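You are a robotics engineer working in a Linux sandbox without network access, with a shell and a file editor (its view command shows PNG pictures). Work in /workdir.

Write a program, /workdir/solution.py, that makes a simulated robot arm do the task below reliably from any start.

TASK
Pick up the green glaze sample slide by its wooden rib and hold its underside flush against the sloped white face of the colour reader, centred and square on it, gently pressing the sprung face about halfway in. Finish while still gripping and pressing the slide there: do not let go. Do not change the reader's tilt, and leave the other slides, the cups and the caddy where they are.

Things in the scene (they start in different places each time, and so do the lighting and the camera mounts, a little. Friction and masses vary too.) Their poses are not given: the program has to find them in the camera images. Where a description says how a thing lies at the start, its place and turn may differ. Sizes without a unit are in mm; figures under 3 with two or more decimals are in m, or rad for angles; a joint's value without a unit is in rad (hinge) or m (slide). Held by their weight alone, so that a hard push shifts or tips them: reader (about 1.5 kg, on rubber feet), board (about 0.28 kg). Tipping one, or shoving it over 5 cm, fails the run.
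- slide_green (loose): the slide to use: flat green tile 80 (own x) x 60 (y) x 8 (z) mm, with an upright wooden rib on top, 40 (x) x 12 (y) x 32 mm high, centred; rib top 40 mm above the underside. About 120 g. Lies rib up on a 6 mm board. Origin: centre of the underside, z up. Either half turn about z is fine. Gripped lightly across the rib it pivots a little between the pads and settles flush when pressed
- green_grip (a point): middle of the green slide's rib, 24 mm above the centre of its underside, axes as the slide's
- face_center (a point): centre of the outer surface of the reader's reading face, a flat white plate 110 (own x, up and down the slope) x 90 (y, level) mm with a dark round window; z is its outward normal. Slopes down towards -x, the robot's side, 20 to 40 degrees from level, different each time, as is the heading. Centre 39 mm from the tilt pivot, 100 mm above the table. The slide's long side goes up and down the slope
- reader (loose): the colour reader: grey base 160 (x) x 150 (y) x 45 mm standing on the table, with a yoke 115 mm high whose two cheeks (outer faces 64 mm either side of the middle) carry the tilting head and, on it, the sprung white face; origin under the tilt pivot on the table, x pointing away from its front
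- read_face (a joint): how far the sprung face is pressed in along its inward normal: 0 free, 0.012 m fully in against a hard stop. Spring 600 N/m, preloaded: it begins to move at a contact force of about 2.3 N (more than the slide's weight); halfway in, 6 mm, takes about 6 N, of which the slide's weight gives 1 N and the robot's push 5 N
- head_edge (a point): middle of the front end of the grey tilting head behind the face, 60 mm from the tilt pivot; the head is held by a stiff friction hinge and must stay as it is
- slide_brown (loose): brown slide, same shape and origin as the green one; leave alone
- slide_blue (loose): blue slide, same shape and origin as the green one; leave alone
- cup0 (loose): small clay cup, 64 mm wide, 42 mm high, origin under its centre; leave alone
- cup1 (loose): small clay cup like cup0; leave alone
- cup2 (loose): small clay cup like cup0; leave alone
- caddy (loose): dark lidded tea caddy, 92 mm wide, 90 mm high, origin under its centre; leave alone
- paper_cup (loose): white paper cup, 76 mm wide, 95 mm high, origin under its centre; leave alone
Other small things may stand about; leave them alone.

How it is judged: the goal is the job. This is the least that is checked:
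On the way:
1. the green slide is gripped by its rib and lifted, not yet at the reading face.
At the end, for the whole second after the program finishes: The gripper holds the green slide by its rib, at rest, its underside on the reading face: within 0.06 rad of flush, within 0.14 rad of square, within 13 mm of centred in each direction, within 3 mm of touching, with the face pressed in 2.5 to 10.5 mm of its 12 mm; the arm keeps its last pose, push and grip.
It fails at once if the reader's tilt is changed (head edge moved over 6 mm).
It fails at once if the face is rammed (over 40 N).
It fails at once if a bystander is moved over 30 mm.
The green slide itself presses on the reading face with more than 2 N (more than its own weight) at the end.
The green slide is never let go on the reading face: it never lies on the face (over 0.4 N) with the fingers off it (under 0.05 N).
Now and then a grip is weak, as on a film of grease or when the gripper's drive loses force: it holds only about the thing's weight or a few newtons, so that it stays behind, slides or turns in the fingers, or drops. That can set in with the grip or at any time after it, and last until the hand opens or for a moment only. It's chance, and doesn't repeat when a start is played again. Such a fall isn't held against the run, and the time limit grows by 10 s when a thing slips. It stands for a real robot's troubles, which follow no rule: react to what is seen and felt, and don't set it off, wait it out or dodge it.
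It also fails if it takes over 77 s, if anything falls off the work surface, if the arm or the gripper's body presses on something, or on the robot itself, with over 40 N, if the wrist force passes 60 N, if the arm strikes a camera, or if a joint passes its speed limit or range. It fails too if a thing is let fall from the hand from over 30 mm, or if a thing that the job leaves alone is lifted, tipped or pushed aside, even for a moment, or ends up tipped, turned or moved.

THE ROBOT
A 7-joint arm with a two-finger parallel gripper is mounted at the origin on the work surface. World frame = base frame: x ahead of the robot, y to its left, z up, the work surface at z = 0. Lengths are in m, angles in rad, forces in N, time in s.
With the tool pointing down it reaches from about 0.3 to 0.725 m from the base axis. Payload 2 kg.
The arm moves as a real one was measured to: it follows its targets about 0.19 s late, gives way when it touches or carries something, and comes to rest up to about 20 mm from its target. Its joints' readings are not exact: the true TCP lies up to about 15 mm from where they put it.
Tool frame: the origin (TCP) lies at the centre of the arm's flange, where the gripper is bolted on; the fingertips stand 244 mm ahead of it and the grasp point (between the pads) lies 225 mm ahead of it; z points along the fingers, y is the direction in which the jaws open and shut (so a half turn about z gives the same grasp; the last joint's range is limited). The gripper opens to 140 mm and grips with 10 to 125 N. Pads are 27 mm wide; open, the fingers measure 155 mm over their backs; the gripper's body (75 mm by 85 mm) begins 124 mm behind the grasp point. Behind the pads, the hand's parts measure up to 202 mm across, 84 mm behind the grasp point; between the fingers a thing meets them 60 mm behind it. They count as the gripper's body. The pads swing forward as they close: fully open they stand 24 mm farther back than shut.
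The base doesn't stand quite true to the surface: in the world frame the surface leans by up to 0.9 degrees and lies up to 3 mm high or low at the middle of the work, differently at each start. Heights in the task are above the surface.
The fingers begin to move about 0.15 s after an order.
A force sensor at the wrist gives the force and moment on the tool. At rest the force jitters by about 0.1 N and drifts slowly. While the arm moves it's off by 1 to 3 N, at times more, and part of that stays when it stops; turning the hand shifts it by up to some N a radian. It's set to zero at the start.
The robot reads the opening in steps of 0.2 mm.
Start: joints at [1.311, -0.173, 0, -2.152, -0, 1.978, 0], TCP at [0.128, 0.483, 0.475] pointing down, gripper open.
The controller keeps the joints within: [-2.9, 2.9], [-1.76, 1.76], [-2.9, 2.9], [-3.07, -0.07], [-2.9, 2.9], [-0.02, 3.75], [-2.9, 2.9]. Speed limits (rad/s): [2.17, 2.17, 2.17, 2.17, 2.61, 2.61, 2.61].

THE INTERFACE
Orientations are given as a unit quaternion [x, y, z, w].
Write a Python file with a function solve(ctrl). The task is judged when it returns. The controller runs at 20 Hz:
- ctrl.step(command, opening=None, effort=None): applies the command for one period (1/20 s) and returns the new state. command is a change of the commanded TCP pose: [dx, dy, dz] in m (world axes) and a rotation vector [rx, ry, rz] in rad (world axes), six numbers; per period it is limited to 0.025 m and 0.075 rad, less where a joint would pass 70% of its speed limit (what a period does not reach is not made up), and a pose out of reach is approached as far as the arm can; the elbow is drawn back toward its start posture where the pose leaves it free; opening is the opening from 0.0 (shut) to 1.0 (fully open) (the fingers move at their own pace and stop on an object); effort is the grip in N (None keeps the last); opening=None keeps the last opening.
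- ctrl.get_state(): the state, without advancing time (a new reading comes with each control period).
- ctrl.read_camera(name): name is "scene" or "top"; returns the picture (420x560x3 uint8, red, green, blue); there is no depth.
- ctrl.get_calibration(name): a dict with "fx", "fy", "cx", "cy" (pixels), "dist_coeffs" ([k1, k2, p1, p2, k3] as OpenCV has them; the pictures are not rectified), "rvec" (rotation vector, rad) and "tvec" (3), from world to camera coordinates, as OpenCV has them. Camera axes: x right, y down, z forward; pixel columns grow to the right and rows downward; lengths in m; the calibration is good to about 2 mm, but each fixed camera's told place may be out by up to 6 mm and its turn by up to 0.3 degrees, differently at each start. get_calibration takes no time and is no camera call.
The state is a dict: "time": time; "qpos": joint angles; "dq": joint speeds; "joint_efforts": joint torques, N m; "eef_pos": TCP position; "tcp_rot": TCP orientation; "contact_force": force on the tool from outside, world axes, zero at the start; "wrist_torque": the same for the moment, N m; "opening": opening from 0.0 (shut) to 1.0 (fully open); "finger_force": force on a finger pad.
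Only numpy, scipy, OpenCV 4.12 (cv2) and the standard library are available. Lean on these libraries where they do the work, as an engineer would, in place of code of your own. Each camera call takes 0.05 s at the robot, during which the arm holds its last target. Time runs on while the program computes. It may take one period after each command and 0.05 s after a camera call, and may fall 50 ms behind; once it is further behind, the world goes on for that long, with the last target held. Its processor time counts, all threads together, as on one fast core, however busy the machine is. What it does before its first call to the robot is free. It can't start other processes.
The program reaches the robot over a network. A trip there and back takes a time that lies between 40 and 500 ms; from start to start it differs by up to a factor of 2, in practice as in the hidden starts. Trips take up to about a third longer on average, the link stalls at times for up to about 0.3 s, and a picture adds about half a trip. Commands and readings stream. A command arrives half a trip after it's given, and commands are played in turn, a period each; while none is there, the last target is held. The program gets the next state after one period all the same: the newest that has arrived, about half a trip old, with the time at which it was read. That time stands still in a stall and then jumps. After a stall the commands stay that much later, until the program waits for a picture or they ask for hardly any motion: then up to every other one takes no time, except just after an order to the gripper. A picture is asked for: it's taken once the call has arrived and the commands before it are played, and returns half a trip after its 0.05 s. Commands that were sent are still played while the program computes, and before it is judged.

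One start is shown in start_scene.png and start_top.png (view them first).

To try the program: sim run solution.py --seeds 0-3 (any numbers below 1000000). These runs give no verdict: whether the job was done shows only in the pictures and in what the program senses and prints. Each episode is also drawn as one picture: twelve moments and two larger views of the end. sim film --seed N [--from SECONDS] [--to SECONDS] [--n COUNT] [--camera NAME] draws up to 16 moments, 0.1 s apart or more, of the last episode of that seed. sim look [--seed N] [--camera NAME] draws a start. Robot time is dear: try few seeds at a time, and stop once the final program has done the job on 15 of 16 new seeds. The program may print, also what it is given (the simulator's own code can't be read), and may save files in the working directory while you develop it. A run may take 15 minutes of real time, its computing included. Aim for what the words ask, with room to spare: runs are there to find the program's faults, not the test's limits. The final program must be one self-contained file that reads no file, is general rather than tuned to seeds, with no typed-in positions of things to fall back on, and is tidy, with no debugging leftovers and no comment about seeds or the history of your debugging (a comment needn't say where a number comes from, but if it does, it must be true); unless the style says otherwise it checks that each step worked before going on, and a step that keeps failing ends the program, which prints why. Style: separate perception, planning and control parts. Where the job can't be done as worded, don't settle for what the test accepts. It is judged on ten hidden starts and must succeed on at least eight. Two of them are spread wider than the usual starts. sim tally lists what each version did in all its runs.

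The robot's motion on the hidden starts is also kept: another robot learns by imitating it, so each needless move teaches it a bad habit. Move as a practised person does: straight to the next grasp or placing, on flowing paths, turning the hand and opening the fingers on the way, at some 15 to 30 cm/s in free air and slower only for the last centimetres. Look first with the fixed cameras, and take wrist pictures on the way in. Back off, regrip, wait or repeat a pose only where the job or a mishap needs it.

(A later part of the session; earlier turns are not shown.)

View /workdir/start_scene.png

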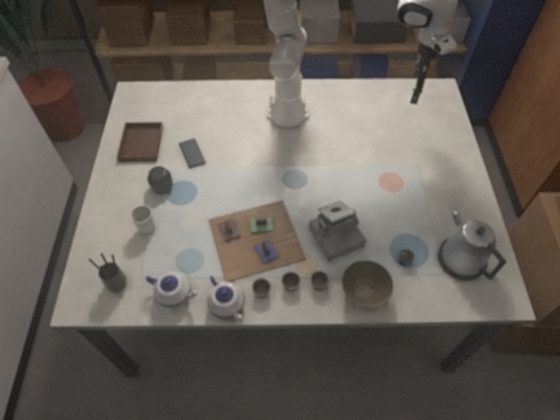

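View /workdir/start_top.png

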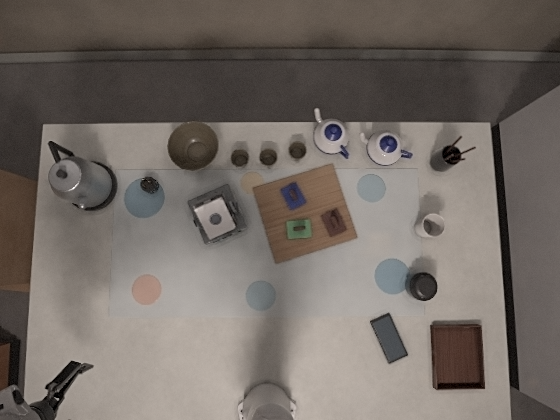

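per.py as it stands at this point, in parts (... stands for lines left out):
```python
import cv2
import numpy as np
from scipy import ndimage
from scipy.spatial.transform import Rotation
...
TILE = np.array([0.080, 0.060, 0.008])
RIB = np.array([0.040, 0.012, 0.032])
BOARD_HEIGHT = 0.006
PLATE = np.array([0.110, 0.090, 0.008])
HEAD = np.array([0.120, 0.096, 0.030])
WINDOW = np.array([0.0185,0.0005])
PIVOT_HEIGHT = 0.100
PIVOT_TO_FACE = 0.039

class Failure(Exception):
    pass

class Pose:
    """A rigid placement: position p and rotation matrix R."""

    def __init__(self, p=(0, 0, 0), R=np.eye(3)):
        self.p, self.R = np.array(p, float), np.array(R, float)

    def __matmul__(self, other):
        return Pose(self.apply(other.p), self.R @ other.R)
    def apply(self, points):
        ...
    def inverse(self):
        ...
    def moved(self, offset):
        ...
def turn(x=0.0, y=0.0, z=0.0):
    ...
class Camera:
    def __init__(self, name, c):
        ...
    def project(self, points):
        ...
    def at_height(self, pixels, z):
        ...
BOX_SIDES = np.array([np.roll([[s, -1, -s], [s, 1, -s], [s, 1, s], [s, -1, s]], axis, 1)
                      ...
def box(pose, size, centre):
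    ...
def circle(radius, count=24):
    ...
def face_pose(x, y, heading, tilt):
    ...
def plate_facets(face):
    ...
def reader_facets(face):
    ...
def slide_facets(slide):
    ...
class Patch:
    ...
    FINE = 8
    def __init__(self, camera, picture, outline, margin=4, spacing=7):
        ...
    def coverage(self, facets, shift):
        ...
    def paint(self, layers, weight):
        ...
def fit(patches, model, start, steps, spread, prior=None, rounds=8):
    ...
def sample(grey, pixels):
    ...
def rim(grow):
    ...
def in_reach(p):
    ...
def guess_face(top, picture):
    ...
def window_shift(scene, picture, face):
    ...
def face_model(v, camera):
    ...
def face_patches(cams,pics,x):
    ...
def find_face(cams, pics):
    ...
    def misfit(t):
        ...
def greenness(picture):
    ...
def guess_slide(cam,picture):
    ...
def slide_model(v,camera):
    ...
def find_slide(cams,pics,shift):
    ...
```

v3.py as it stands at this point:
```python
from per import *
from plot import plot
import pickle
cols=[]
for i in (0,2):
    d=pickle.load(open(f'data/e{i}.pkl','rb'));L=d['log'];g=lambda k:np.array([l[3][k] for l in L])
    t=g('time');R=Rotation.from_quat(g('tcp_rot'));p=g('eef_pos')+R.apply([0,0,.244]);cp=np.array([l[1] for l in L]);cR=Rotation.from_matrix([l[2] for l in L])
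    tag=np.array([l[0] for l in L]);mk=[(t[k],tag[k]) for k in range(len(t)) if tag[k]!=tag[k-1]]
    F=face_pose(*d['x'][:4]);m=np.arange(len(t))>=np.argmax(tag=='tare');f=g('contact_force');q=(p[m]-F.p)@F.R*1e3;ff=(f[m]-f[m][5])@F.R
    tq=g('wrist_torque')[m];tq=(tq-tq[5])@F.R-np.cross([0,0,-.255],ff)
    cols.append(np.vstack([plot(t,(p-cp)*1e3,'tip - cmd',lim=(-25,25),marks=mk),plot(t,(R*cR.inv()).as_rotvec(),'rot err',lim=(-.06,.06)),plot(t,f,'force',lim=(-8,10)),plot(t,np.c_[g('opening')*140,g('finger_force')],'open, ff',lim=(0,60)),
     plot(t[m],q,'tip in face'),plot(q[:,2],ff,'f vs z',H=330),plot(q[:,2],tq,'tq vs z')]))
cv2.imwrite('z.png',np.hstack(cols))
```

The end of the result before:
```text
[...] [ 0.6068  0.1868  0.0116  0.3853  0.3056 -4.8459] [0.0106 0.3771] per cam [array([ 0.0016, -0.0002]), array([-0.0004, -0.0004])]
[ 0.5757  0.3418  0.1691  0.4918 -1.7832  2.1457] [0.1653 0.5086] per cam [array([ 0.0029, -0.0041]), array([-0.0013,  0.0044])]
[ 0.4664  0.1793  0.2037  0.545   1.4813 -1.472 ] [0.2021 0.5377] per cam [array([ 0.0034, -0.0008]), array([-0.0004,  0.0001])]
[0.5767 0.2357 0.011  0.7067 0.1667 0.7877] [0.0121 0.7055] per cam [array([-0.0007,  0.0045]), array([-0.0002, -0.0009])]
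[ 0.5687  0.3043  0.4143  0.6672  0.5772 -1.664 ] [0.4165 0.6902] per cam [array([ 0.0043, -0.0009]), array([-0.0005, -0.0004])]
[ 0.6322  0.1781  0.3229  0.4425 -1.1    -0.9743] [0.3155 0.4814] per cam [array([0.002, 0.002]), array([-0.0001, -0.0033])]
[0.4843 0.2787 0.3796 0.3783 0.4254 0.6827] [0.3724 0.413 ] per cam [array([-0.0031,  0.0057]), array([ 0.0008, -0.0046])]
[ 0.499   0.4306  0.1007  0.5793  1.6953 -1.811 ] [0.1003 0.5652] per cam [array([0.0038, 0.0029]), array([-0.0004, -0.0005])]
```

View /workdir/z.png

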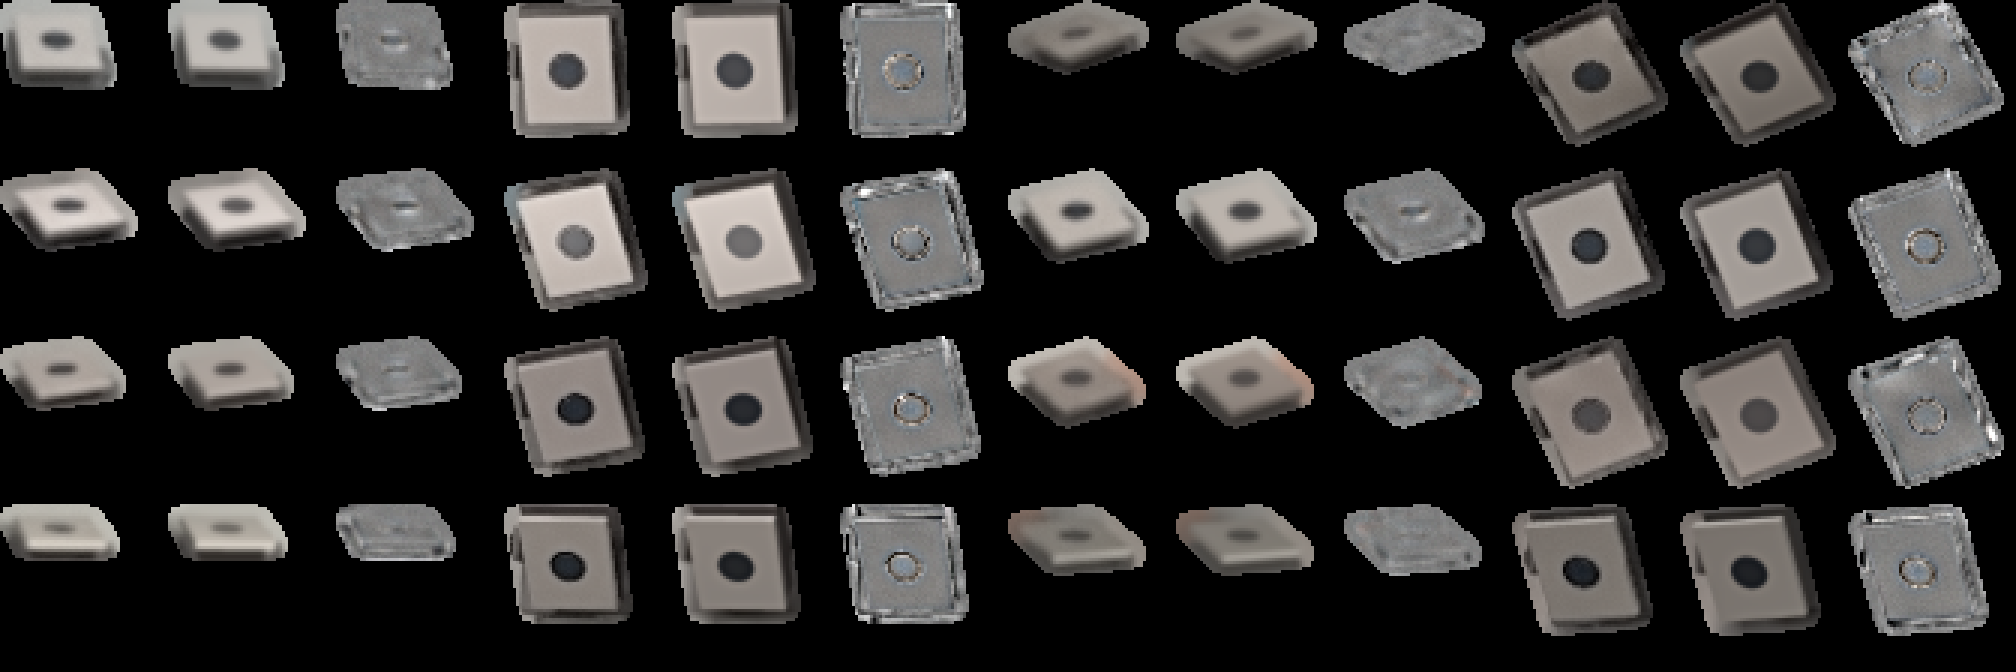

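```bash
cd /workdir; cat > p1.py <<'E'
"""Pick up the green slide by its rib and hold it pressed on the colour reader's face.

Perception fits drawings of simple solids to the pictures of the two fixed cameras.
Planning turns the poses found into hand poses and arcs that clear the reader.
Control plays those paths, grips, and presses by force.

A hand pose has the tool's axes, and its origin between the tips of the shut fingers.
"""
import cv2
import numpy as np
from scipy import ndimage
from scipy.interpolate import BPoly
from scipy.spatial.transform import Rotation

cv2.setNumThreads(1)

# ======================================================================================
# Geometry (m, rad, N, s)
# ======================================================================================

TILE = np.array([0.080, 0.060, 0.008])
RIB = np.array([0.040, 0.012, 0.032])
BOARD_HEIGHT = 0.006

PLATE = np.array([0.110, 0.090, 0.009])
PLUNGER = np.array([0.078, 0.072, 0.016])
HEAD = np.array([0.116, 0.088, 0.029])
CHEEK = np.array([0.033, 0.007, 0.070])
READER_BASE = np.array([0.160, 0.150, 0.045])
YOKE_HALF_WIDTH = 0.064
WINDOW_RADIUS = 0.0185
PIVOT_HEIGHT = 0.100
PIVOT_TO_FACE = 0.039
SPRING_PRELOAD = 2.3
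SPRING_RATE = 600.0

FLANGE_TO_TIPS = 0.244
FULL_OPENING = 0.140
FINGER_WIDTH = 0.027
UP = np.array([0.0, 0.0, 1.0])
FACING = np.diag([1.0, -1.0, -1.0])     # hand axes in the frame of a thing it points at


class Failure(Exception):
    """The job cannot go on."""


class Mishap(Exception):
    """A step went wrong in a way that a fresh grip may put right."""


class Pose:
    """A rigid placement: position p and rotation matrix R."""

    def __init__(self, p=(0, 0, 0), R=np.eye(3)):
        self.p, self.R = np.array(p, float), np.array(R, float)

    def __matmul__(self, other):
        return Pose(self.apply(other.p), self.R @ other.R)

    @property
    def z(self):
        return self.R[:, 2]

    def apply(self, points):
        return np.asarray(points) @ self.R.T + self.p

    def inverse(self):
        return Pose(-self.R.T @ self.p, self.R.T)

    def moved(self, offset):
        return Pose(self.p + offset, self.R)

    def plus(self, change):
        """This pose after a shift and a turn (six numbers, world axes)."""
        return Pose(self.p + change[:3], turn(*change[3:]) @ self.R)

    def minus(self, other):
        """The shift and turn that lead from the other pose to this one."""
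        return np.r_[self.p - other.p, Rotation.from_matrix(self.R @ other.R.T).as_rotvec()]


def turn(x=0.0, y=0.0, z=0.0):
    return cv2.Rodrigues(np.array([x, y, z], float))[0]


def face_pose(x, y, heading, tilt):
    return Pose([x, y, PIVOT_HEIGHT + PIVOT_TO_FACE * np.cos(tilt)], turn(z=heading) @ turn(y=-tilt))


def pivot_pose(face):
    """The reader's tilt pivot, with level axes."""
    return Pose(face.apply([0, 0, -PIVOT_TO_FACE]), turn(z=heading_of(face)))


def heading_of(pose):
    return np.arctan2(pose.R[1, 0], pose.R[0, 0])


def in_reach(point):
    return point[0] > 0.1 and 0.25 < np.hypot(point[0], point[1]) < 0.85


# ======================================================================================
# Perception
# ======================================================================================
# A model is a list of surfaces, farthest first. A surface is a list of polygons of one colour.

BOX_SIDES = np.array([np.roll([[s, -1, -s], [s, 1, -s], [s, 1, s], [s, -1, s]], axis, 1)
                      for axis in range(3) for s in (-1, 1)]) / 2
PLAIN = np.eye(3)
SHADOWS_MUTED = 2 * (np.eye(3) - 0.85 / 3)      # colour mix that plays down brightness


def box(pose, size, centre=(0, 0, 0)):
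    return list(pose.apply(BOX_SIDES * size + centre))


def circle(radius):
    angles = np.linspace(0, 2 * np.pi, 24, endpoint=False)
    return radius * np.column_stack([np.cos(angles), np.sin(angles), 0 * angles])


def plate_sides(face):
    return box(face, PLATE, [0, 0, -PLATE[2] / 2])


def tile_sides(slide):
    return box(slide, TILE, [0, 0, TILE[2] / 2])


def reader_model(face, viewpoint):
    pivot = pivot_pose(face)
    near = np.copysign(YOKE_HALF_WIDTH - CHEEK[1] / 2, pivot.inverse().apply(viewpoint)[1])
    polygons = (box(pivot, CHEEK, [0, -near, -0.02])
                + box(face, HEAD, [0, 0, -PIVOT_TO_FACE])
                + box(face, PLUNGER, [0, 0, -PLATE[2] - PLUNGER[2] / 2])
                + box(pivot, CHEEK, [0, near, -0.02])
                + plate_sides(face)
                + [face.apply(circle(WINDOW_RADIUS) + [0, 0, 0.0006])])
    return [[polygon] for polygon in polygons]


def slide_model(slide):
    """Three surfaces: the tile's edges, its top, and the rib."""
    tile = tile_sides(slide)
    return [tile[:-1], tile[-1:], box(slide, RIB, [0, 0, TILE[2] + RIB[2] / 2])]


HS = np.array([0.070, 0.0075, 0.008, 0.010, 0.033, 0.026, 0.064, 0.010, 0.065, 0.011])


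def finger_model(hand, width):
    """One surface: the pads and the links behind them, with the jaws `width` apart."""
    y = width / 2
    z = np.sqrt(0.1 ** 2 - (y - 0.005) ** 2) - 0.1
    bars = [  # one end (y, z), the other end, thickness, breadth
        ((y + HS[1]/2, z), (y + HS[1]/2, z - HS[0]), HS[1], FINGER_WIDTH),
        ((y + HS[2], z - HS[0]), (0.013, -0.170), HS[3], HS[4]),
        ((y + 0.004, z - HS[0]), (y + HS[5], z - HS[6]), HS[7], FINGER_WIDTH),
        ((y + HS[5], z - HS[6]), (HS[8], -0.150), HS[9], FINGER_WIDTH)]
    polygons = []
    for a, b, thickness, breadth in bars:
        dy, dz = np.subtract(a, b)
        for side in (1, -1):
            bar = Pose([0, side * (b[0] + dy / 2), b[1] + dz / 2], turn(x=-side * np.arctan2(dy, dz)))
            polygons += box(hand @ bar, [breadth, thickness, np.hypot(dy, dz)])
    return [polygons]


def corners(model):
    return np.vstack([polygon for surface in model for polygon in surface])


def sample(image, pixels):
    return ndimage.map_coordinates(image, [pixels[..., 1], pixels[..., 0]], order=1, mode="nearest")


def green_mask(picture):
    red, green, blue = cv2.split(cv2.GaussianBlur(picture, (0, 0), 0.7))
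    return (green - np.maximum(red, blue) > 9).astype(np.uint8)


class Camera:
    """A fixed camera. `shift` (pixels) takes up the error of its calibration."""

    OPTICS = {"top": (0.55, 0.47), "scene": (0.88, 0.0)}    # blur in pixels, sharpening

    def __init__(self, name, calibration):
        c = calibration
        self.name = name
        self.K = np.array([[c["fx"], 0, c["cx"]], [0, c["fy"], c["cy"]], [0, 0, 1]])
        self.dist, self.rvec, self.tvec = (np.array(c[k], float) for k in ("dist_coeffs", "rvec", "tvec"))
        self.R = turn(*self.rvec)
        self.centre = -self.R.T @ self.tvec
        self.shift = np.zeros(2)

    def project(self, points):
        points = np.asarray(points, float)
        pixels = cv2.projectPoints(points.reshape(-1, 3), self.rvec, self.tvec, self.K, self.dist)[0]
        return pixels.reshape(points.shape[:-1] + (2,)) + self.shift

    def onto(self, plane, pixels):
        """Where the pixels' rays meet the xy plane of a pose, in that pose's frame."""
        flat = cv2.undistortPoints((pixels - self.shift).reshape(-1, 1, 2), self.K, self.dist)[:, 0]
        rays = np.column_stack([flat, np.ones(len(flat))]) @ self.R @ plane.R
        origin = plane.inverse().apply(self.centre)
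        return origin - rays * origin[2] / rays[:, 2:]

    def soften(self, drawing):
        blur, sharpening = self.OPTICS[self.name]
        soft = cv2.GaussianBlur(drawing, (0, 0), blur)
        return soft + sharpening * (soft - cv2.GaussianBlur(soft, (9, 9), 1.7)) if sharpening else soft


class Patch:
    """The pixels around some points in one picture, to be explained by a drawing of a model.

    The surfaces' colours are solved for. What lies behind them is a smooth field, added to an
    earlier picture of the same place if there is one.
    """

    FINE = 8        # drawings are made this many times finer than the picture
    OUTLIER = 6.0   # grey levels of misfit from which a pixel counts less

    def __init__(self, camera, picture, points, margin=4, spacing=7, behind=None, mix=PLAIN):
        self.camera = camera
        hull = cv2.convexHull(np.round(camera.project(points).reshape(-1, 2)).astype(np.int32))
        mask = cv2.fillConvexPoly(np.zeros(picture.shape[:2], np.uint8), hull, 1)
        mask = cv2.dilate(mask, cv2.getStructuringElement(cv2.MORPH_ELLIPSE, (2 * margin + 1,) * 2))
        x, y, w, h = cv2.boundingRect(mask)
        if w == 0:
            raise Failure(f"the work is out of the {camera.name} camera's view")
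        self.corner, self.size = np.array([x, y]), (w, h)
        self.mask = mask[y:y + h, x:x + w] > 0
        mean = picture[mask > 0].mean(0)
        self.seen = (picture[mask > 0] - mean) @ mix
        self.behind = 0 * self.seen if behind is None else (behind[mask > 0] - mean) @ mix
        self.weight = np.ones((len(self.seen), 1))
        rows, cols = np.nonzero(self.mask)
        self.ramps = np.column_stack([rows - rows.mean(), cols - cols.mean()]) / 10
        down, across = (np.maximum(0, 1 - np.abs(v[:, None] / spacing - np.arange(n // spacing + 2)))
                        for v, n in ((rows, h), (cols, w)))
        field = (down[:, :, None] * across[:, None, :]).reshape(len(rows), -1)
        self.field = field[:, field.any(0)]

    def draw(self, model, shift=0.0):
        """The share of each pixel taken by the background (column 0) and by each surface."""
        pixels = (self.camera.project(corners(model)) + shift - self.corner + 0.5) * self.FINE - 0.5
        pixels = np.round(pixels * 16).astype(np.int32)
        labels = np.zeros((self.size[1] * self.FINE, self.size[0] * self.FINE), np.uint8)
        drawn = {0}
        for label, surface in enumerate(model, 1):
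            for polygon in surface:
                outline, pixels = pixels[:len(polygon)], pixels[len(polygon):]
                if cv2.contourArea(outline, oriented=True) < 0:
                    cv2.fillConvexPoly(labels, outline, label, shift=4)
                    drawn.add(label)
        shares = np.zeros((len(self.seen), len(model) + 1))
        for label in drawn:
            share = cv2.resize((labels == label) * np.uint8(255), self.size, interpolation=cv2.INTER_AREA)
            shares[:, label] = self.camera.soften(share / np.float32(255))[self.mask]
        return shares

    def colour(self, shares):
        """Best colours for a drawing. Returns the weighted basis, its inverse, the colours, the misfit."""
        back = shares[:, :1]
        basis = np.hstack([shares[:, 1:], (1 - back) * self.ramps, back * self.field]) * self.weight
        inverse = np.linalg.inv(basis.T @ basis + 0.02 * np.eye(basis.shape[1])) @ basis.T
        wanted = self.seen - back * self.behind
        colours = inverse @ (wanted * self.weight)
        return basis, inverse, colours, wanted - basis @ colours / self.weight

    def misfit(self, model, shift=0.0):
        return np.abs(self.colour(self.draw(model, shift))[3]).sum()

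    def linearise(self, view, values, steps):
        """The weighted misfit of view(values), and how the drawing changes with a step in each value."""
        shares = self.draw(*view(values, self.camera))
        misfit = self.colour(shares)[3]
        self.weight = (1 + np.mean(misfit ** 2, 1, keepdims=True) / self.OUTLIER ** 2) ** -0.5
        basis, inverse, colours, misfit = self.colour(shares)
        count = shares.shape[1] - 1
        backdrop = self.behind + self.field @ colours[count + 2:] - self.ramps @ colours[count:count + 2]
        slopes = []
        for step in np.diag(steps):
            change = (self.draw(*view(values + step, self.camera))
                      - self.draw(*view(values - step, self.camera))) / 2
            slope = (change[:, 1:] @ colours[:count] + change[:, :1] * backdrop) * self.weight
            slopes.append((slope - basis @ (inverse @ slope)).ravel())
        return (misfit * self.weight).ravel(), np.array(slopes)


def fit(patches, view, start, steps, spread, expected=None, noise=12.0):
    """Gauss-Newton fit of values to pictures; view(values, camera) gives a model and its pixel shift.

    The values are drawn toward the expected ones, which are good to `spread`.
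    """
    values, steps = np.array(start, float), np.array(steps)
    expected = values.copy() if expected is None else expected
    for _ in range(10):
        normal = np.diag((noise * steps / spread) ** 2)
        pull = normal @ ((expected - values) / steps)
        for patch in patches:
            misfit, slopes = patch.linearise(view, values, steps)
            normal += slopes @ slopes.T
            pull += slopes @ misfit
        move = np.linalg.solve(normal, pull)
        values += steps * move / max(1, np.abs(move).max() / 4)
        if np.abs(move).max() < 0.15:
            break
    return values


def best_shift(camera, image, points, weights, reach):
    """The pixel shift of some weighted points that gathers the most of an image."""
    shifts = np.mgrid[-reach:reach + 0.1:0.5, -reach:reach + 0.1:0.5].reshape(2, -1).T
    score = sample(image, camera.project(points) + shifts[:, None]) @ weights
    return shifts[np.argmax(score * np.exp(-0.2 * (shifts ** 2).sum(1) / reach ** 2))]


def spot_face(camera, picture):
    """Rough x, y and heading of the reading face: a dark disc on an even plate on a darker body."""
    level = Pose(face_pose(0, 0, 0, np.radians(30)).p)
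    grey = np.log(picture[..., 0] + 10)
    radius = np.hypot(*np.mgrid[-15:16, -15:16]) * (camera.centre - level.p)[2] / camera.K[0, 0]
    disc, ring = radius < 0.8 * WINDOW_RADIUS, (radius > 1.3 * WINDOW_RADIUS) & (radius < 0.036)
    dark, light, squares = (cv2.filter2D(image, -1, np.float32(kernel / kernel.sum()))
                            for image, kernel in ((grey, disc), (grey, ring), (grey ** 2, ring)))
    spots = (light - dark) / (np.sqrt(np.maximum(squares - light ** 2, 0)) + 0.05)
    rows, cols = np.nonzero(spots == cv2.dilate(spots, np.ones((15, 15))))
    pixels = np.column_stack([cols, rows])[np.argsort(-spots[rows, cols])]
    places = [place for place in camera.onto(level, pixels) if in_reach(place)][:8]

    def rim(grow):
        a, b = PLATE[:2] / 2
        return [point for s in (1, -1) for u in np.linspace(-0.85, 0.85, 6)
                for point in ([s * (a + grow), u * b, 0], [u * a, s * (b + grow), 0])]

    probes = np.array([rim(-0.004), rim(0.006), circle(0.7 * WINDOW_RADIUS), circle(1.35 * WINDOW_RADIUS)])
    attitudes = np.radians([(heading, tilt) for heading in range(-75, 76, 4) for tilt in (22, 30, 38)])
    shapes = np.array([face_pose(0, 0, *attitude).apply(probes) for attitude in attitudes])
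    found = []
    for place in places:
        inner, outer, window, around = np.moveaxis(sample(grey, camera.project(shapes + place)), 1, 0)
        edge, hole = np.minimum(inner - outer, 0.4).mean(1), np.minimum(around - window, 0.2).mean(1)
        score = np.minimum(edge, 2 * hole) - np.hstack([inner, around]).std(1)
        found.append((score.max(), *place[:2], attitudes[score.argmax(), 0]))
    if not found or max(found)[0] < 0.05:
        raise Failure("the reader's face is not to be seen")
    return max(found)[1:]


def spot_slide(camera, picture, support):
    """Rough x, y and turn on a support plane of the green outline most like the tile, or None."""
    mask = cv2.morphologyEx(green_mask(picture), cv2.MORPH_CLOSE, np.ones((5, 5)))
    found = []
    for outline in cv2.findContours(mask, cv2.RETR_EXTERNAL, cv2.CHAIN_APPROX_NONE)[0]:
        if len(outline) >= 20:
            points = camera.onto(support.moved(TILE[2] * support.z), outline[:, 0])
            (x, y), (a, b), angle = cv2.minAreaRect(np.float32(points[:, :2]))
            error = max(abs(max(a, b) - TILE[0]), abs(min(a, b) - TILE[1]))
            if error < 0.014 and in_reach(support.apply([x, y, 0])):
                found.append((error, x, y, np.radians(angle + 90 * (b > a))))
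    return min(found)[1:] if found else None


def sight_offset(views, point, spread):
    """The likeliest move of a point, given (camera, pixel shift) pairs and its usual size per axis."""
    rows, wanted = [np.diag(0.5 / np.asarray(spread))], [np.zeros(3)]
    for camera, shift in views:
        rows.append((camera.project(point + 0.001 * np.eye(3)) - camera.project(point)).T / 0.001)
        wanted.append(shift)
    return np.linalg.lstsq(np.vstack(rows), np.concatenate(wanted), rcond=None)[0]


class Perception:
    """Finds the face, the slide and the fingers, all in the world as the top camera sees it."""

    def __init__(self, ctrl):
        self.ctrl = ctrl
        self.top, self.scene = (Camera(name, ctrl.get_calibration(name)) for name in ("top", "scene"))
        self.pictures = {}
        self.look(self.top, self.scene)
        self.first = dict(self.pictures)
        self.shift_at_face = self.shift_at_slide = np.zeros(2)

    def look(self, *cameras):
        for camera in cameras:
            self.pictures[camera] = np.float32(self.ctrl.read_camera(camera.name))

    def find_face(self):
        x, y, heading = spot_face(self.top, self.pictures[self.top])
        grey = self.pictures[self.scene][..., 0]
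        window = cv2.blur(np.minimum(*(cv2.morphologyEx(grey, cv2.MORPH_BLACKHAT, np.ones(shape))
                                       for shape in ((1, 17), (11, 1)))), (7, 3))
        shift = best_shift(self.scene, window, [face_pose(x, y, heading, 0.5).p], [1.0], 7)

        def view(v, camera):
            return reader_model(face_pose(*v[:4]), camera.centre), v[4:] * (camera is self.scene)

        def patches(tilt):
            return [Patch(camera, picture, plate_sides(face_pose(x, y, heading, tilt)))
                    for camera, picture in self.pictures.items()]

        self.scene.shift = shift
        wide = patches(0.45)
        start = min((np.array([x, y, heading, tilt, 0, 0]) for tilt in np.radians(np.arange(16, 46, 4))),
                    key=lambda v: sum(patch.misfit(*view(v, patch.camera)) for patch in wide))
        v = fit(patches(start[3]), view, start, steps=[0.001, 0.001, 0.02, 0.02, 0.3, 0.3],
                spread=[0.02, 0.02, 0.5, 0.3, 4, 4])
        self.shift_at_face = self.shift_at_slide = shift + v[4:]
        return face_pose(*v[:4])

    def find_slide(self, support):
        """The pose of the slide lying rib up on a support plane, or None if it is not seen so."""
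        self.scene.shift = self.shift_at_slide
        spotted = {camera: spot_slide(camera, picture, support) for camera, picture in self.pictures.items()}
        start = spotted[self.top] or spotted[self.scene]
        if start is None:
            return None

        def pose(v):
            return support @ Pose([v[0], v[1], 0], turn(z=v[2]))

        cameras = [camera for camera in self.pictures if self.green_share(camera, pose(start)) > 0.25]
        both = len(cameras) == 2
        patches = [Patch(camera, self.pictures[camera], corners(slide_model(pose(start))), spacing=12,
                         mix=SHADOWS_MUTED) for camera in cameras]
        v = fit(patches, lambda v, camera: (slide_model(pose(v)), v[3:] * (both and camera is self.scene)),
                [*start, 0, 0], steps=[0.001, 0.001, 0.03, 0.3, 0.3], spread=[0.02, 0.02, 0.5, 2, 2])
        self.scene.shift = self.shift_at_slide = self.scene.shift + v[3:]
        return pose(v) if any(self.shows_rib(camera, pose(v)) for camera in cameras) else None

    def green_share(self, camera, slide):
        """How much of the tile's top looks green."""
        grid = np.mgrid[-0.4:0.41:0.1, -0.4:0.41:0.1, 1:2].reshape(3, -1).T
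        return sample(green_mask(self.pictures[camera]), camera.project(slide.apply(grid * TILE))).mean()

    def shows_rib(self, camera, slide):
        line = np.linspace([-0.012, 0, 0.03], [0.012, 0, 0.03], 7)
        return sample(green_mask(self.pictures[camera]), camera.project(slide.apply(line))).mean() < 0.5

    def find_fingers(self, hand, width):
        """The pose of the open hand, expected near `hand`. From above, the arm hides it."""
        self.look(self.scene)
        camera, picture, behind = self.scene, self.pictures[self.scene], self.first[self.scene]
        camera.shift = self.shift_at_slide
        spread = [0.008, 0.010, 0.004]
        region = np.array(box(hand, [0.04, width + 0.07, 0.10], [0, 0, -0.05]))

        search = Patch(camera, picture, region, margin=5)
        drawing = np.zeros(search.mask.shape, np.float32)
        drawing[search.mask] = search.draw(finger_model(hand, width))[:, 0]
        reach = 10
        (w, h), middle = search.size, search.corner + (np.array(search.size) - 1) / 2
        crop = cv2.getRectSubPix(picture.max(2), (w + 2 * reach, h + 2 * reach), tuple(middle))
        crop = np.minimum(crop, np.median(crop))
        match = cv2.matchTemplate(crop, drawing, cv2.TM_CCOEFF_NORMED, mask=np.float32(search.mask))
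        _, likeness, _, place = cv2.minMaxLoc(np.nan_to_num(match, posinf=0, neginf=0))
        self.note = likeness, place
        if likeness < 0.5:
            raise Mishap("the fingers are not to be seen over the slide")
        start = sight_offset([(camera, np.array(place) - reach)], hand.p, spread)

        patch = Patch(camera, picture, region + start, spacing=9, behind=behind)
        return hand.moved(fit([patch], lambda v, _: (finger_model(hand.moved(v), width), 0.0), start,
                              steps=[0.0015] * 3, spread=spread, expected=np.zeros(3), noise=100.0))

    def find_held_slide(self, hand, in_hand):
        """The pose of the slide in the fingers near the face, expected near hand @ in_hand."""
        self.look(self.top, self.scene)
        self.scene.shift = self.shift_at_face
        pads = Pose([0, 0, -0.013])

        def pose(v):
            return hand.moved(v[:3]) @ pads @ Pose(R=turn(*v[3:])) @ pads.inverse() @ in_hand

        def view(v, _):
            return slide_model(pose(v)) + finger_model(hand.moved(v[:3]), RIB[1]), 0.0

        expected = pose(np.zeros(6))
        grid = np.mgrid[-0.75:0.76:0.1, -0.75:0.76:0.1, 0.5:1].reshape(3, -1).T
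        inside = np.abs(grid[:, :2]).max(1) < 0.5
        shifts = []
        for camera, picture in self.pictures.items():
            green = np.float32(green_mask(picture))
            points = expected.apply(grid * TILE)
            shift = best_shift(camera, green, points, np.where(inside, 1.0, -1.0), 10)
            if sample(green, camera.project(points[inside]) + shift).mean() > 0.2:
                shifts.append((camera, shift))
        if not shifts:
            raise Mishap("the slide is not to be seen in the fingers")
        start = np.r_[sight_offset(shifts, expected.p, [0.005] * 3), 0, 0, 0]
        patches = [Patch(camera, self.pictures[camera], tile_sides(pose(start)), margin=5, spacing=12,
                         behind=self.first[camera], mix=SHADOWS_MUTED) for camera, _ in shifts]
        v = fit(patches, view, start, steps=[0.0015] * 3 + [0.04] * 3,
                spread=[0.005] * 3 + [0.02, 0.2, 0.03], expected=np.zeros(6), noise=30.0)
        self.note = [c.name for c, _ in shifts], start, v; self.patches = patches; self.view = view
        return pose(v)
E
cat > t4.py <<'E'
from p1 import *
import p1,pickle,time
np.set_printoptions(precision=4,suppress=True,linewidth=170)
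class C:
    def __init__(s,d):s.d=d;s.set('start')
    def set(s,t):
        _,s.p,s.s=[k for k in s.d['shots'] if k[0]==t][0];R=Rotation.from_quat(s.s['tcp_rot']).as_matrix();return Pose(s.s['eef_pos']+R[:,2]*.244,R)
    def get_calibration(s,n):return s.d['cal'][n]
    def read_camera(s,n):return s.p[n]
def show(p,model,S=60):
    miss=p.colour(p.draw(model))[3];out=[]
    for v in (p.seen+110,p.seen-miss+110,128+2*miss):
        a=np.zeros((S,S,3));b=np.zeros(p.mask.shape+(3,));b[p.mask]=v;b=b[:S,:S];a[:b.shape[0],:b.shape[1]]=b;out.append(a)
    return np.hstack(out)
if __name__=='__main__':
  rows=[];PP=[]
  for i in range(3):
    c=C(pickle.load(open(f'data/e{i}.pkl','rb')));P=Perception(c);T=time.process_time
    t=T();F=P.find_face();print(F.p,heading_of(F),np.arccos(F.z[2]),P.shift_at_face,T()-t)
    t=T();S=P.find_slide(Pose([0,0,.006]));print(S.p,heading_of(S),P.shift_at_slide,T()-t)
    for tag in('pre0','low','pre'):
        h=c.set(tag);w=c.s['opening']*.14;t=T();H=P.find_fingers(h,w);off=H.p-h.p;print(tag,off,P.note,T()-t)
    p=Patch(P.scene,P.pictures[P.scene],np.array(box(H,[0.04,w+0.07,0.10],[0,0,-0.05])),spacing=9,behind=P.first[P.scene]);row=[show(p,finger_model(H,w))]
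    import copy;p.camera=copy.copy(p.camera);PP.append((p,H,w))
    g=c.set('grip').moved(off);ih=g.inverse()@S;print('inhand',ih.p);ih=Pose([ih.p[0],0,ih.p[2]],FACING)
    for tag in('end','hover'):
        h=c.set(tag).moved(off);t=T();s=P.find_held_slide(h,ih);print(tag,P.note,T()-t,'\n     in face',(F.inverse()@s).minus(Pose()))
        row+=[show(p,P.view(P.note[2],0)[0]) for p in P.patches]
    H=h.moved(P.note[2][:3]);PP.append((Patch(P.scene,P.pictures[P.scene],np.array(box(H,[0.04,0.1,0.07],[0,0,-0.085])),spacing=9,behind=P.first[P.scene]),H,.0115))
    rows+=[np.hstack(row[:3]),np.hstack([0*row[0]]+row[3:])]
  cv2.imwrite('z.png',cv2.resize(np.clip(np.vstack(rows),0,255).astype(np.uint8)[...,::-1],None,fx=3.5,fy=3.5,interpolation=cv2.INTER_NEAREST))
  H0=HS.copy()
  for p,H,w in PP:
    def view(v,_):
        HS[:]=v[3:];return finger_model(H.moved(v[:3]),w),0.
    print(fit([p],view,np.r_[0,0,0,H0],[.0015]*13,[.002]*3+[.005]*10,noise=40))
E
OPENBLAS_NUM_THREADS=1 python3 t4.py
```

View /workdir/z.png

```text
[0.6069 0.1873 0.1361] 0.012818985689173366 0.3865635400263489 [ 0.1425 -4.9042] 0.25669491800000005
[ 0.4667 -0.0023  0.006 ] 2.3734041037271627 [ 0.6167 -3.9846] 0.05031838899999996
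pre0 [-0.0066  0.0061  0.0011] (0.7889846563339233, (12, 7)) 0.04441404500000001
low [-0.0052  0.0043  0.0008] (0.7332457304000854, (11, 8)) 0.03867882999999994
pre [-0.0062  0.0062  0.0009] (0.7939546704292297, (12, 7)) 0.042907523
inhand [0.0068 0.0052 0.0195]
end (['top', 'scene'], array([ 0.0013, -0.0013, -0.0061,  0.    ,  0.    ,  0.    ]), array([ 0.0017, -0.0006, -0.0109, -0.0031, -0.0686, -0.0069])) 0.18519067200000006 
     in face [ 0.003   0.0075 -0.018   0.0027  0.0571  0.0341]
hover (['top', 'scene'], array([ 0.0031,  0.0029, -0.008 ,  0.    ,  0.    ,  0.    ]), array([-0.0003,  0.0004, -0.0081, -0.0019,  0.0276,  0.0139])) 0.19437797999999995 
     in face [-0.0011  0.007   0.0213 -0.0019 -0.02   -0.0152]
[0.5756 0.3418 0.1343] 0.16904732543940837 0.4973689645762805 [-1.7598  2.1926] 0.30151543199999997
[ 0.4713 -0.0884  0.006 ] 0.09535036361167626 [-1.9486  2.0261] 0.027966480999999987
pre0 [-0.0066  0.0147  0.0009] (0.6241192817687988, (14, 8)) 0.030365232999999936
low [-0.0061  0.0141  0.0009] (0.6040601134300232, (14, 8)) 0.029508543000000165
pre [-0.0056  0.015   0.0008] (0.6349411010742188, (14, 8)) 0.04566712500000003
inhand [-0.0004  0.0166  0.0188]
end (['top', 'scene'], array([-0.0017, -0.0046,  0.0001,  0.    ,  0.    ,  0.    ]), array([-0.0028, -0.0062,  0.0001,  0.0018,  0.0696,  0.0001])) 0.08914442900000008 
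     in face [ 0.0001  0.0123 -0.0144  0.0027 -0.0949 -0.0048]
hover (['top', 'scene'], array([-0.0027, -0.0026, -0.0013,  0.    ,  0.    ,  0.    ]), array([-0.0039, -0.0044, -0.002 ,  0.0078, -0.0188,  0.01  ])) 0.11468356799999979 
     in face [-0.0092  0.0121  0.0288  0.0053  0.0096 -0.013 ]
[0.4664 0.1792 0.1334] 0.20688267140301353 0.5409549489771516 [ 1.5665 -1.3864] 0.28624161999999975
[ 0.5344 -0.1351  0.006 ] 0.36174131432403045 [ 1.9506 -0.9571] 0.04303437300000024
Traceback (most recent call last):
  File "/workdir/t4.py", line 22, in <module>
    h=c.set(tag);w=c.s['opening']*.14;t=T();H=P.find_fingers(h,w);off=H.p-h.p;print(tag,off,P.note,T()-t)
                                              ~~~~~~~~~~~~~~^^^^^
  File "/workdir/p1.py", line 463, in find_fingers
    raise Mishap("the fingers are not to be seen over the slide")
p1.Mishap: the fingers are not to be seen over the slide
```

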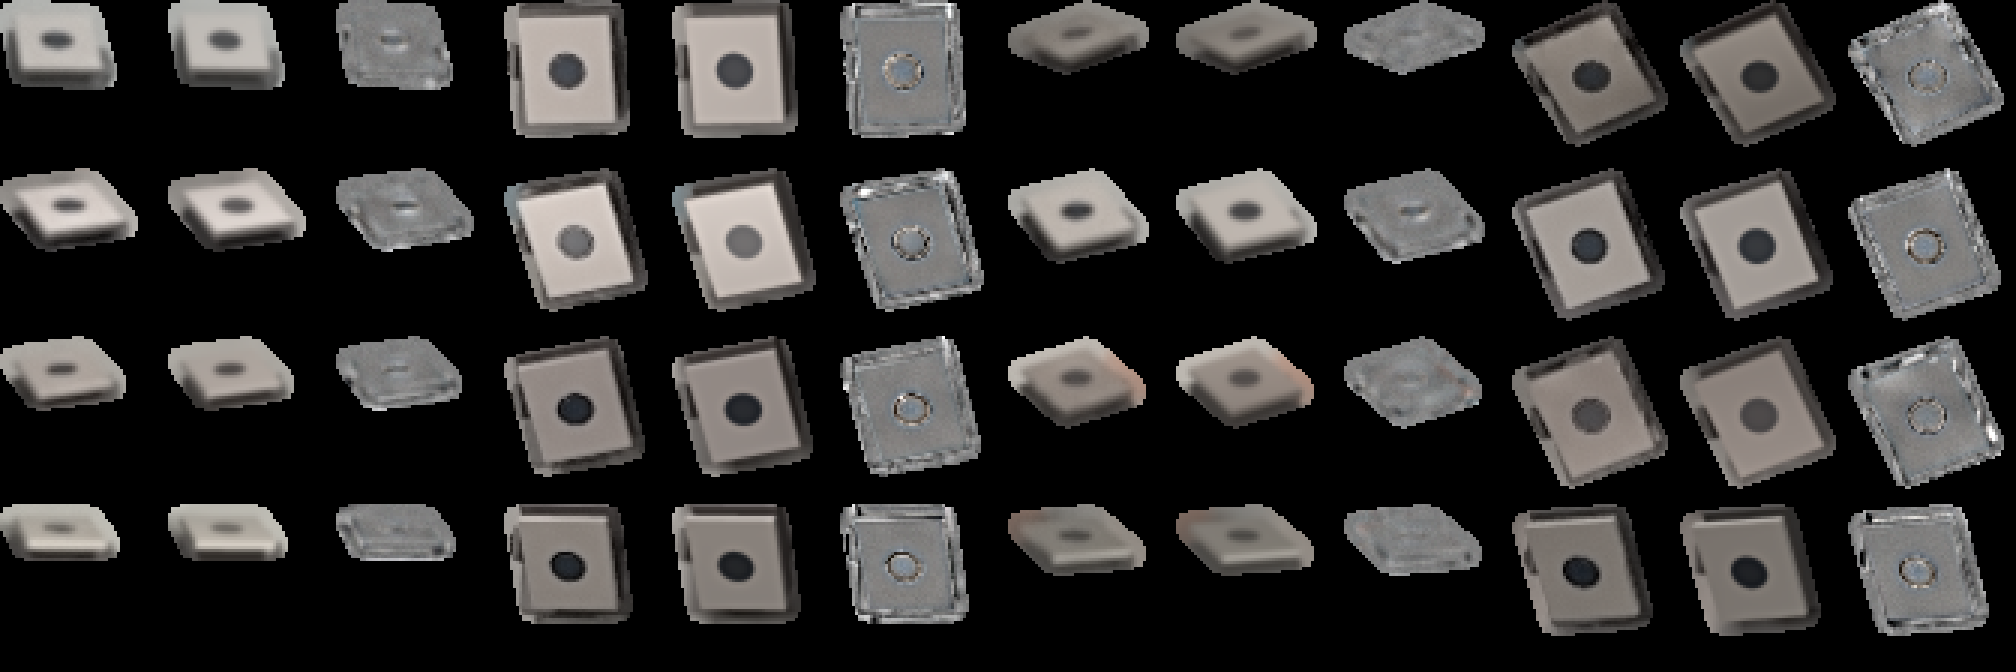

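```bash
cd /workdir; python3 - <<'E'
s=open('p1.py').read()
a=s.index("        crop = cv2.getRectSubPix");b=s.index("        match = cv2")
s=s[:a]+'''        now, before = (cv2.getRectSubPix(image.max(2), (w + 2 * reach, h + 2 * reach), tuple(middle))
                       for image in (picture, behind))
        contrast = np.maximum(before - np.percentile(now, 8), 0)
        crop = np.float32(1 - np.clip((before - now) * contrast / (contrast ** 2 + 50), 0, 1) ** 2)
'''+s[b:]
s=s.replace("likeness < 0.5","likeness < 0.3")
open('p1.py','w').write(s)
E
OPENBLAS_NUM_THREADS=1 python3 t4.py
```

View /workdir/z.png

```text
[0.6069 0.1873 0.1361] 0.012818985689173366 0.3865635400263489 [ 0.1425 -4.9042] 0.282516978
[ 0.4667 -0.0023  0.006 ] 2.3734041037271627 [ 0.6167 -3.9846] 0.053895421
pre0 [-0.0062  0.0065  0.001 ] (0.8475084900856018, (12, 8)) 0.046059885999999994
low [-0.0047  0.0055  0.0007] (0.8278245329856873, (12, 8)) 0.04446022400000005
pre [-0.0062  0.0062  0.0009] (0.8560277819633484, (12, 7)) 0.052798420999999984
inhand [0.0068 0.0052 0.0195]
end (['top', 'scene'], array([ 0.0013, -0.0013, -0.0061,  0.    ,  0.    ,  0.    ]), array([ 0.0017, -0.0006, -0.0109, -0.0031, -0.0686, -0.0069])) 0.192615529 
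     in face [ 0.003   0.0075 -0.018   0.0027  0.0571  0.0341]
hover (['top', 'scene'], array([ 0.0031,  0.0029, -0.008 ,  0.    ,  0.    ,  0.    ]), array([-0.0003,  0.0004, -0.0081, -0.0019,  0.0276,  0.0139])) 0.195818869 
     in face [-0.0011  0.007   0.0213 -0.0019 -0.02   -0.0152]
[0.5756 0.3418 0.1343] 0.16904732543940837 0.4973689645762805 [-1.7598  2.1926] 0.3096321690000001
[ 0.4713 -0.0884  0.006 ] 0.09535036361167626 [-1.9486  2.0261] 0.027616860999999826
pre0 [-0.0066  0.0147  0.0009] (0.6391105055809021, (14, 8)) 0.03836215999999992
low [-0.0061  0.0141  0.0009] (0.6528570055961609, (14, 8)) 0.03764305899999987
pre [-0.0056  0.015   0.0008] (0.6531539559364319, (14, 8)) 0.05429669200000009
inhand [-0.0004  0.0166  0.0188]
end (['top', 'scene'], array([-0.0017, -0.0046,  0.0001,  0.    ,  0.    ,  0.    ]), array([-0.0028, -0.0062,  0.0001,  0.0018,  0.0696,  0.0001])) 0.08808822699999985 
     in face [ 0.0001  0.0123 -0.0144  0.0027 -0.0949 -0.0048]
hover (['top', 'scene'], array([-0.0027, -0.0026, -0.0013,  0.    ,  0.    ,  0.    ]), array([-0.0039, -0.0044, -0.002 ,  0.0078, -0.0188,  0.01  ])) 0.11540207899999988 
     in face [-0.0092  0.0121  0.0288  0.0053  0.0096 -0.013 ]
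[0.4664 0.1792 0.1334] 0.20688267140301353 0.5409549489771516 [ 1.5665 -1.3864] 0.2831608270000001
[ 0.5344 -0.1351  0.006 ] 0.36174131432403045 [ 1.9506 -0.9571] 0.042502872000000025
pre0 [-0.0032  0.0069  0.0005] (0.6515712141990662, (12, 10)) 0.04364122299999984
low [-0.002   0.007  -0.0001] (0.646316409111023, (12, 11)) 0.06290340900000002
pre [-0.0024  0.0068  0.0003] (0.676908552646637, (12, 11)) 0.05930135500000011
inhand [-0.0062  0.0081  0.0151]
end (['top', 'scene'], array([ 0.0035, -0.0047, -0.006 ,  0.    ,  0.    ,  0.    ]), array([ 0.0022, -0.0064, -0.0072,  0.0053, -0.0567, -0.009 ])) 0.09574780300000008 
     in face [-0.0113  0.0029 -0.0168 -0.003   0.0273  0.0043]
hover (['top', 'scene'], array([ 0.002 , -0.0044, -0.0072,  0.    ,  0.    ,  0.    ]), array([ 0.0001, -0.0061, -0.0054, -0.0075, -0.0055,  0.0006])) 0.10964715400000014 
     in face [-0.0104  0.0002  0.0267 -0.0114  0.0091 -0.0045]
[ 0.001  -0.0003 -0.0009  0.0711  0.0056  0.0117  0.01    0.0311  0.0265  0.0639  0.0077  0.057   0.0029]
[-0.0001  0.0003  0.0002  0.064   0.0107  0.0072  0.006   0.0324  0.0248  0.0662  0.0058  0.0526  0.0089]
[-0.0005 -0.001   0.0003  0.0678  0.0087  0.0045  0.006   0.0321  0.024   0.0661  0.0065  0.0557  0.008 ]
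[-0.0018 -0.0033 -0.0004  0.0677  0.0077  0.0067  0.0059  0.0328  0.0223  0.0681  0.0075  0.0505  0.0072]
[ 0.0004 -0.0001 -0.0005  0.0654  0.0076  0.0045  0.0071  0.028   0.0236  0.0641  0.0068  0.0562  0.01  ]
[-0.0011 -0.0008  0.0006  0.0684  0.0097  0.0072  0.0053  0.032   0.0238  0.0696  0.0095  0.0502  0.0071]
```

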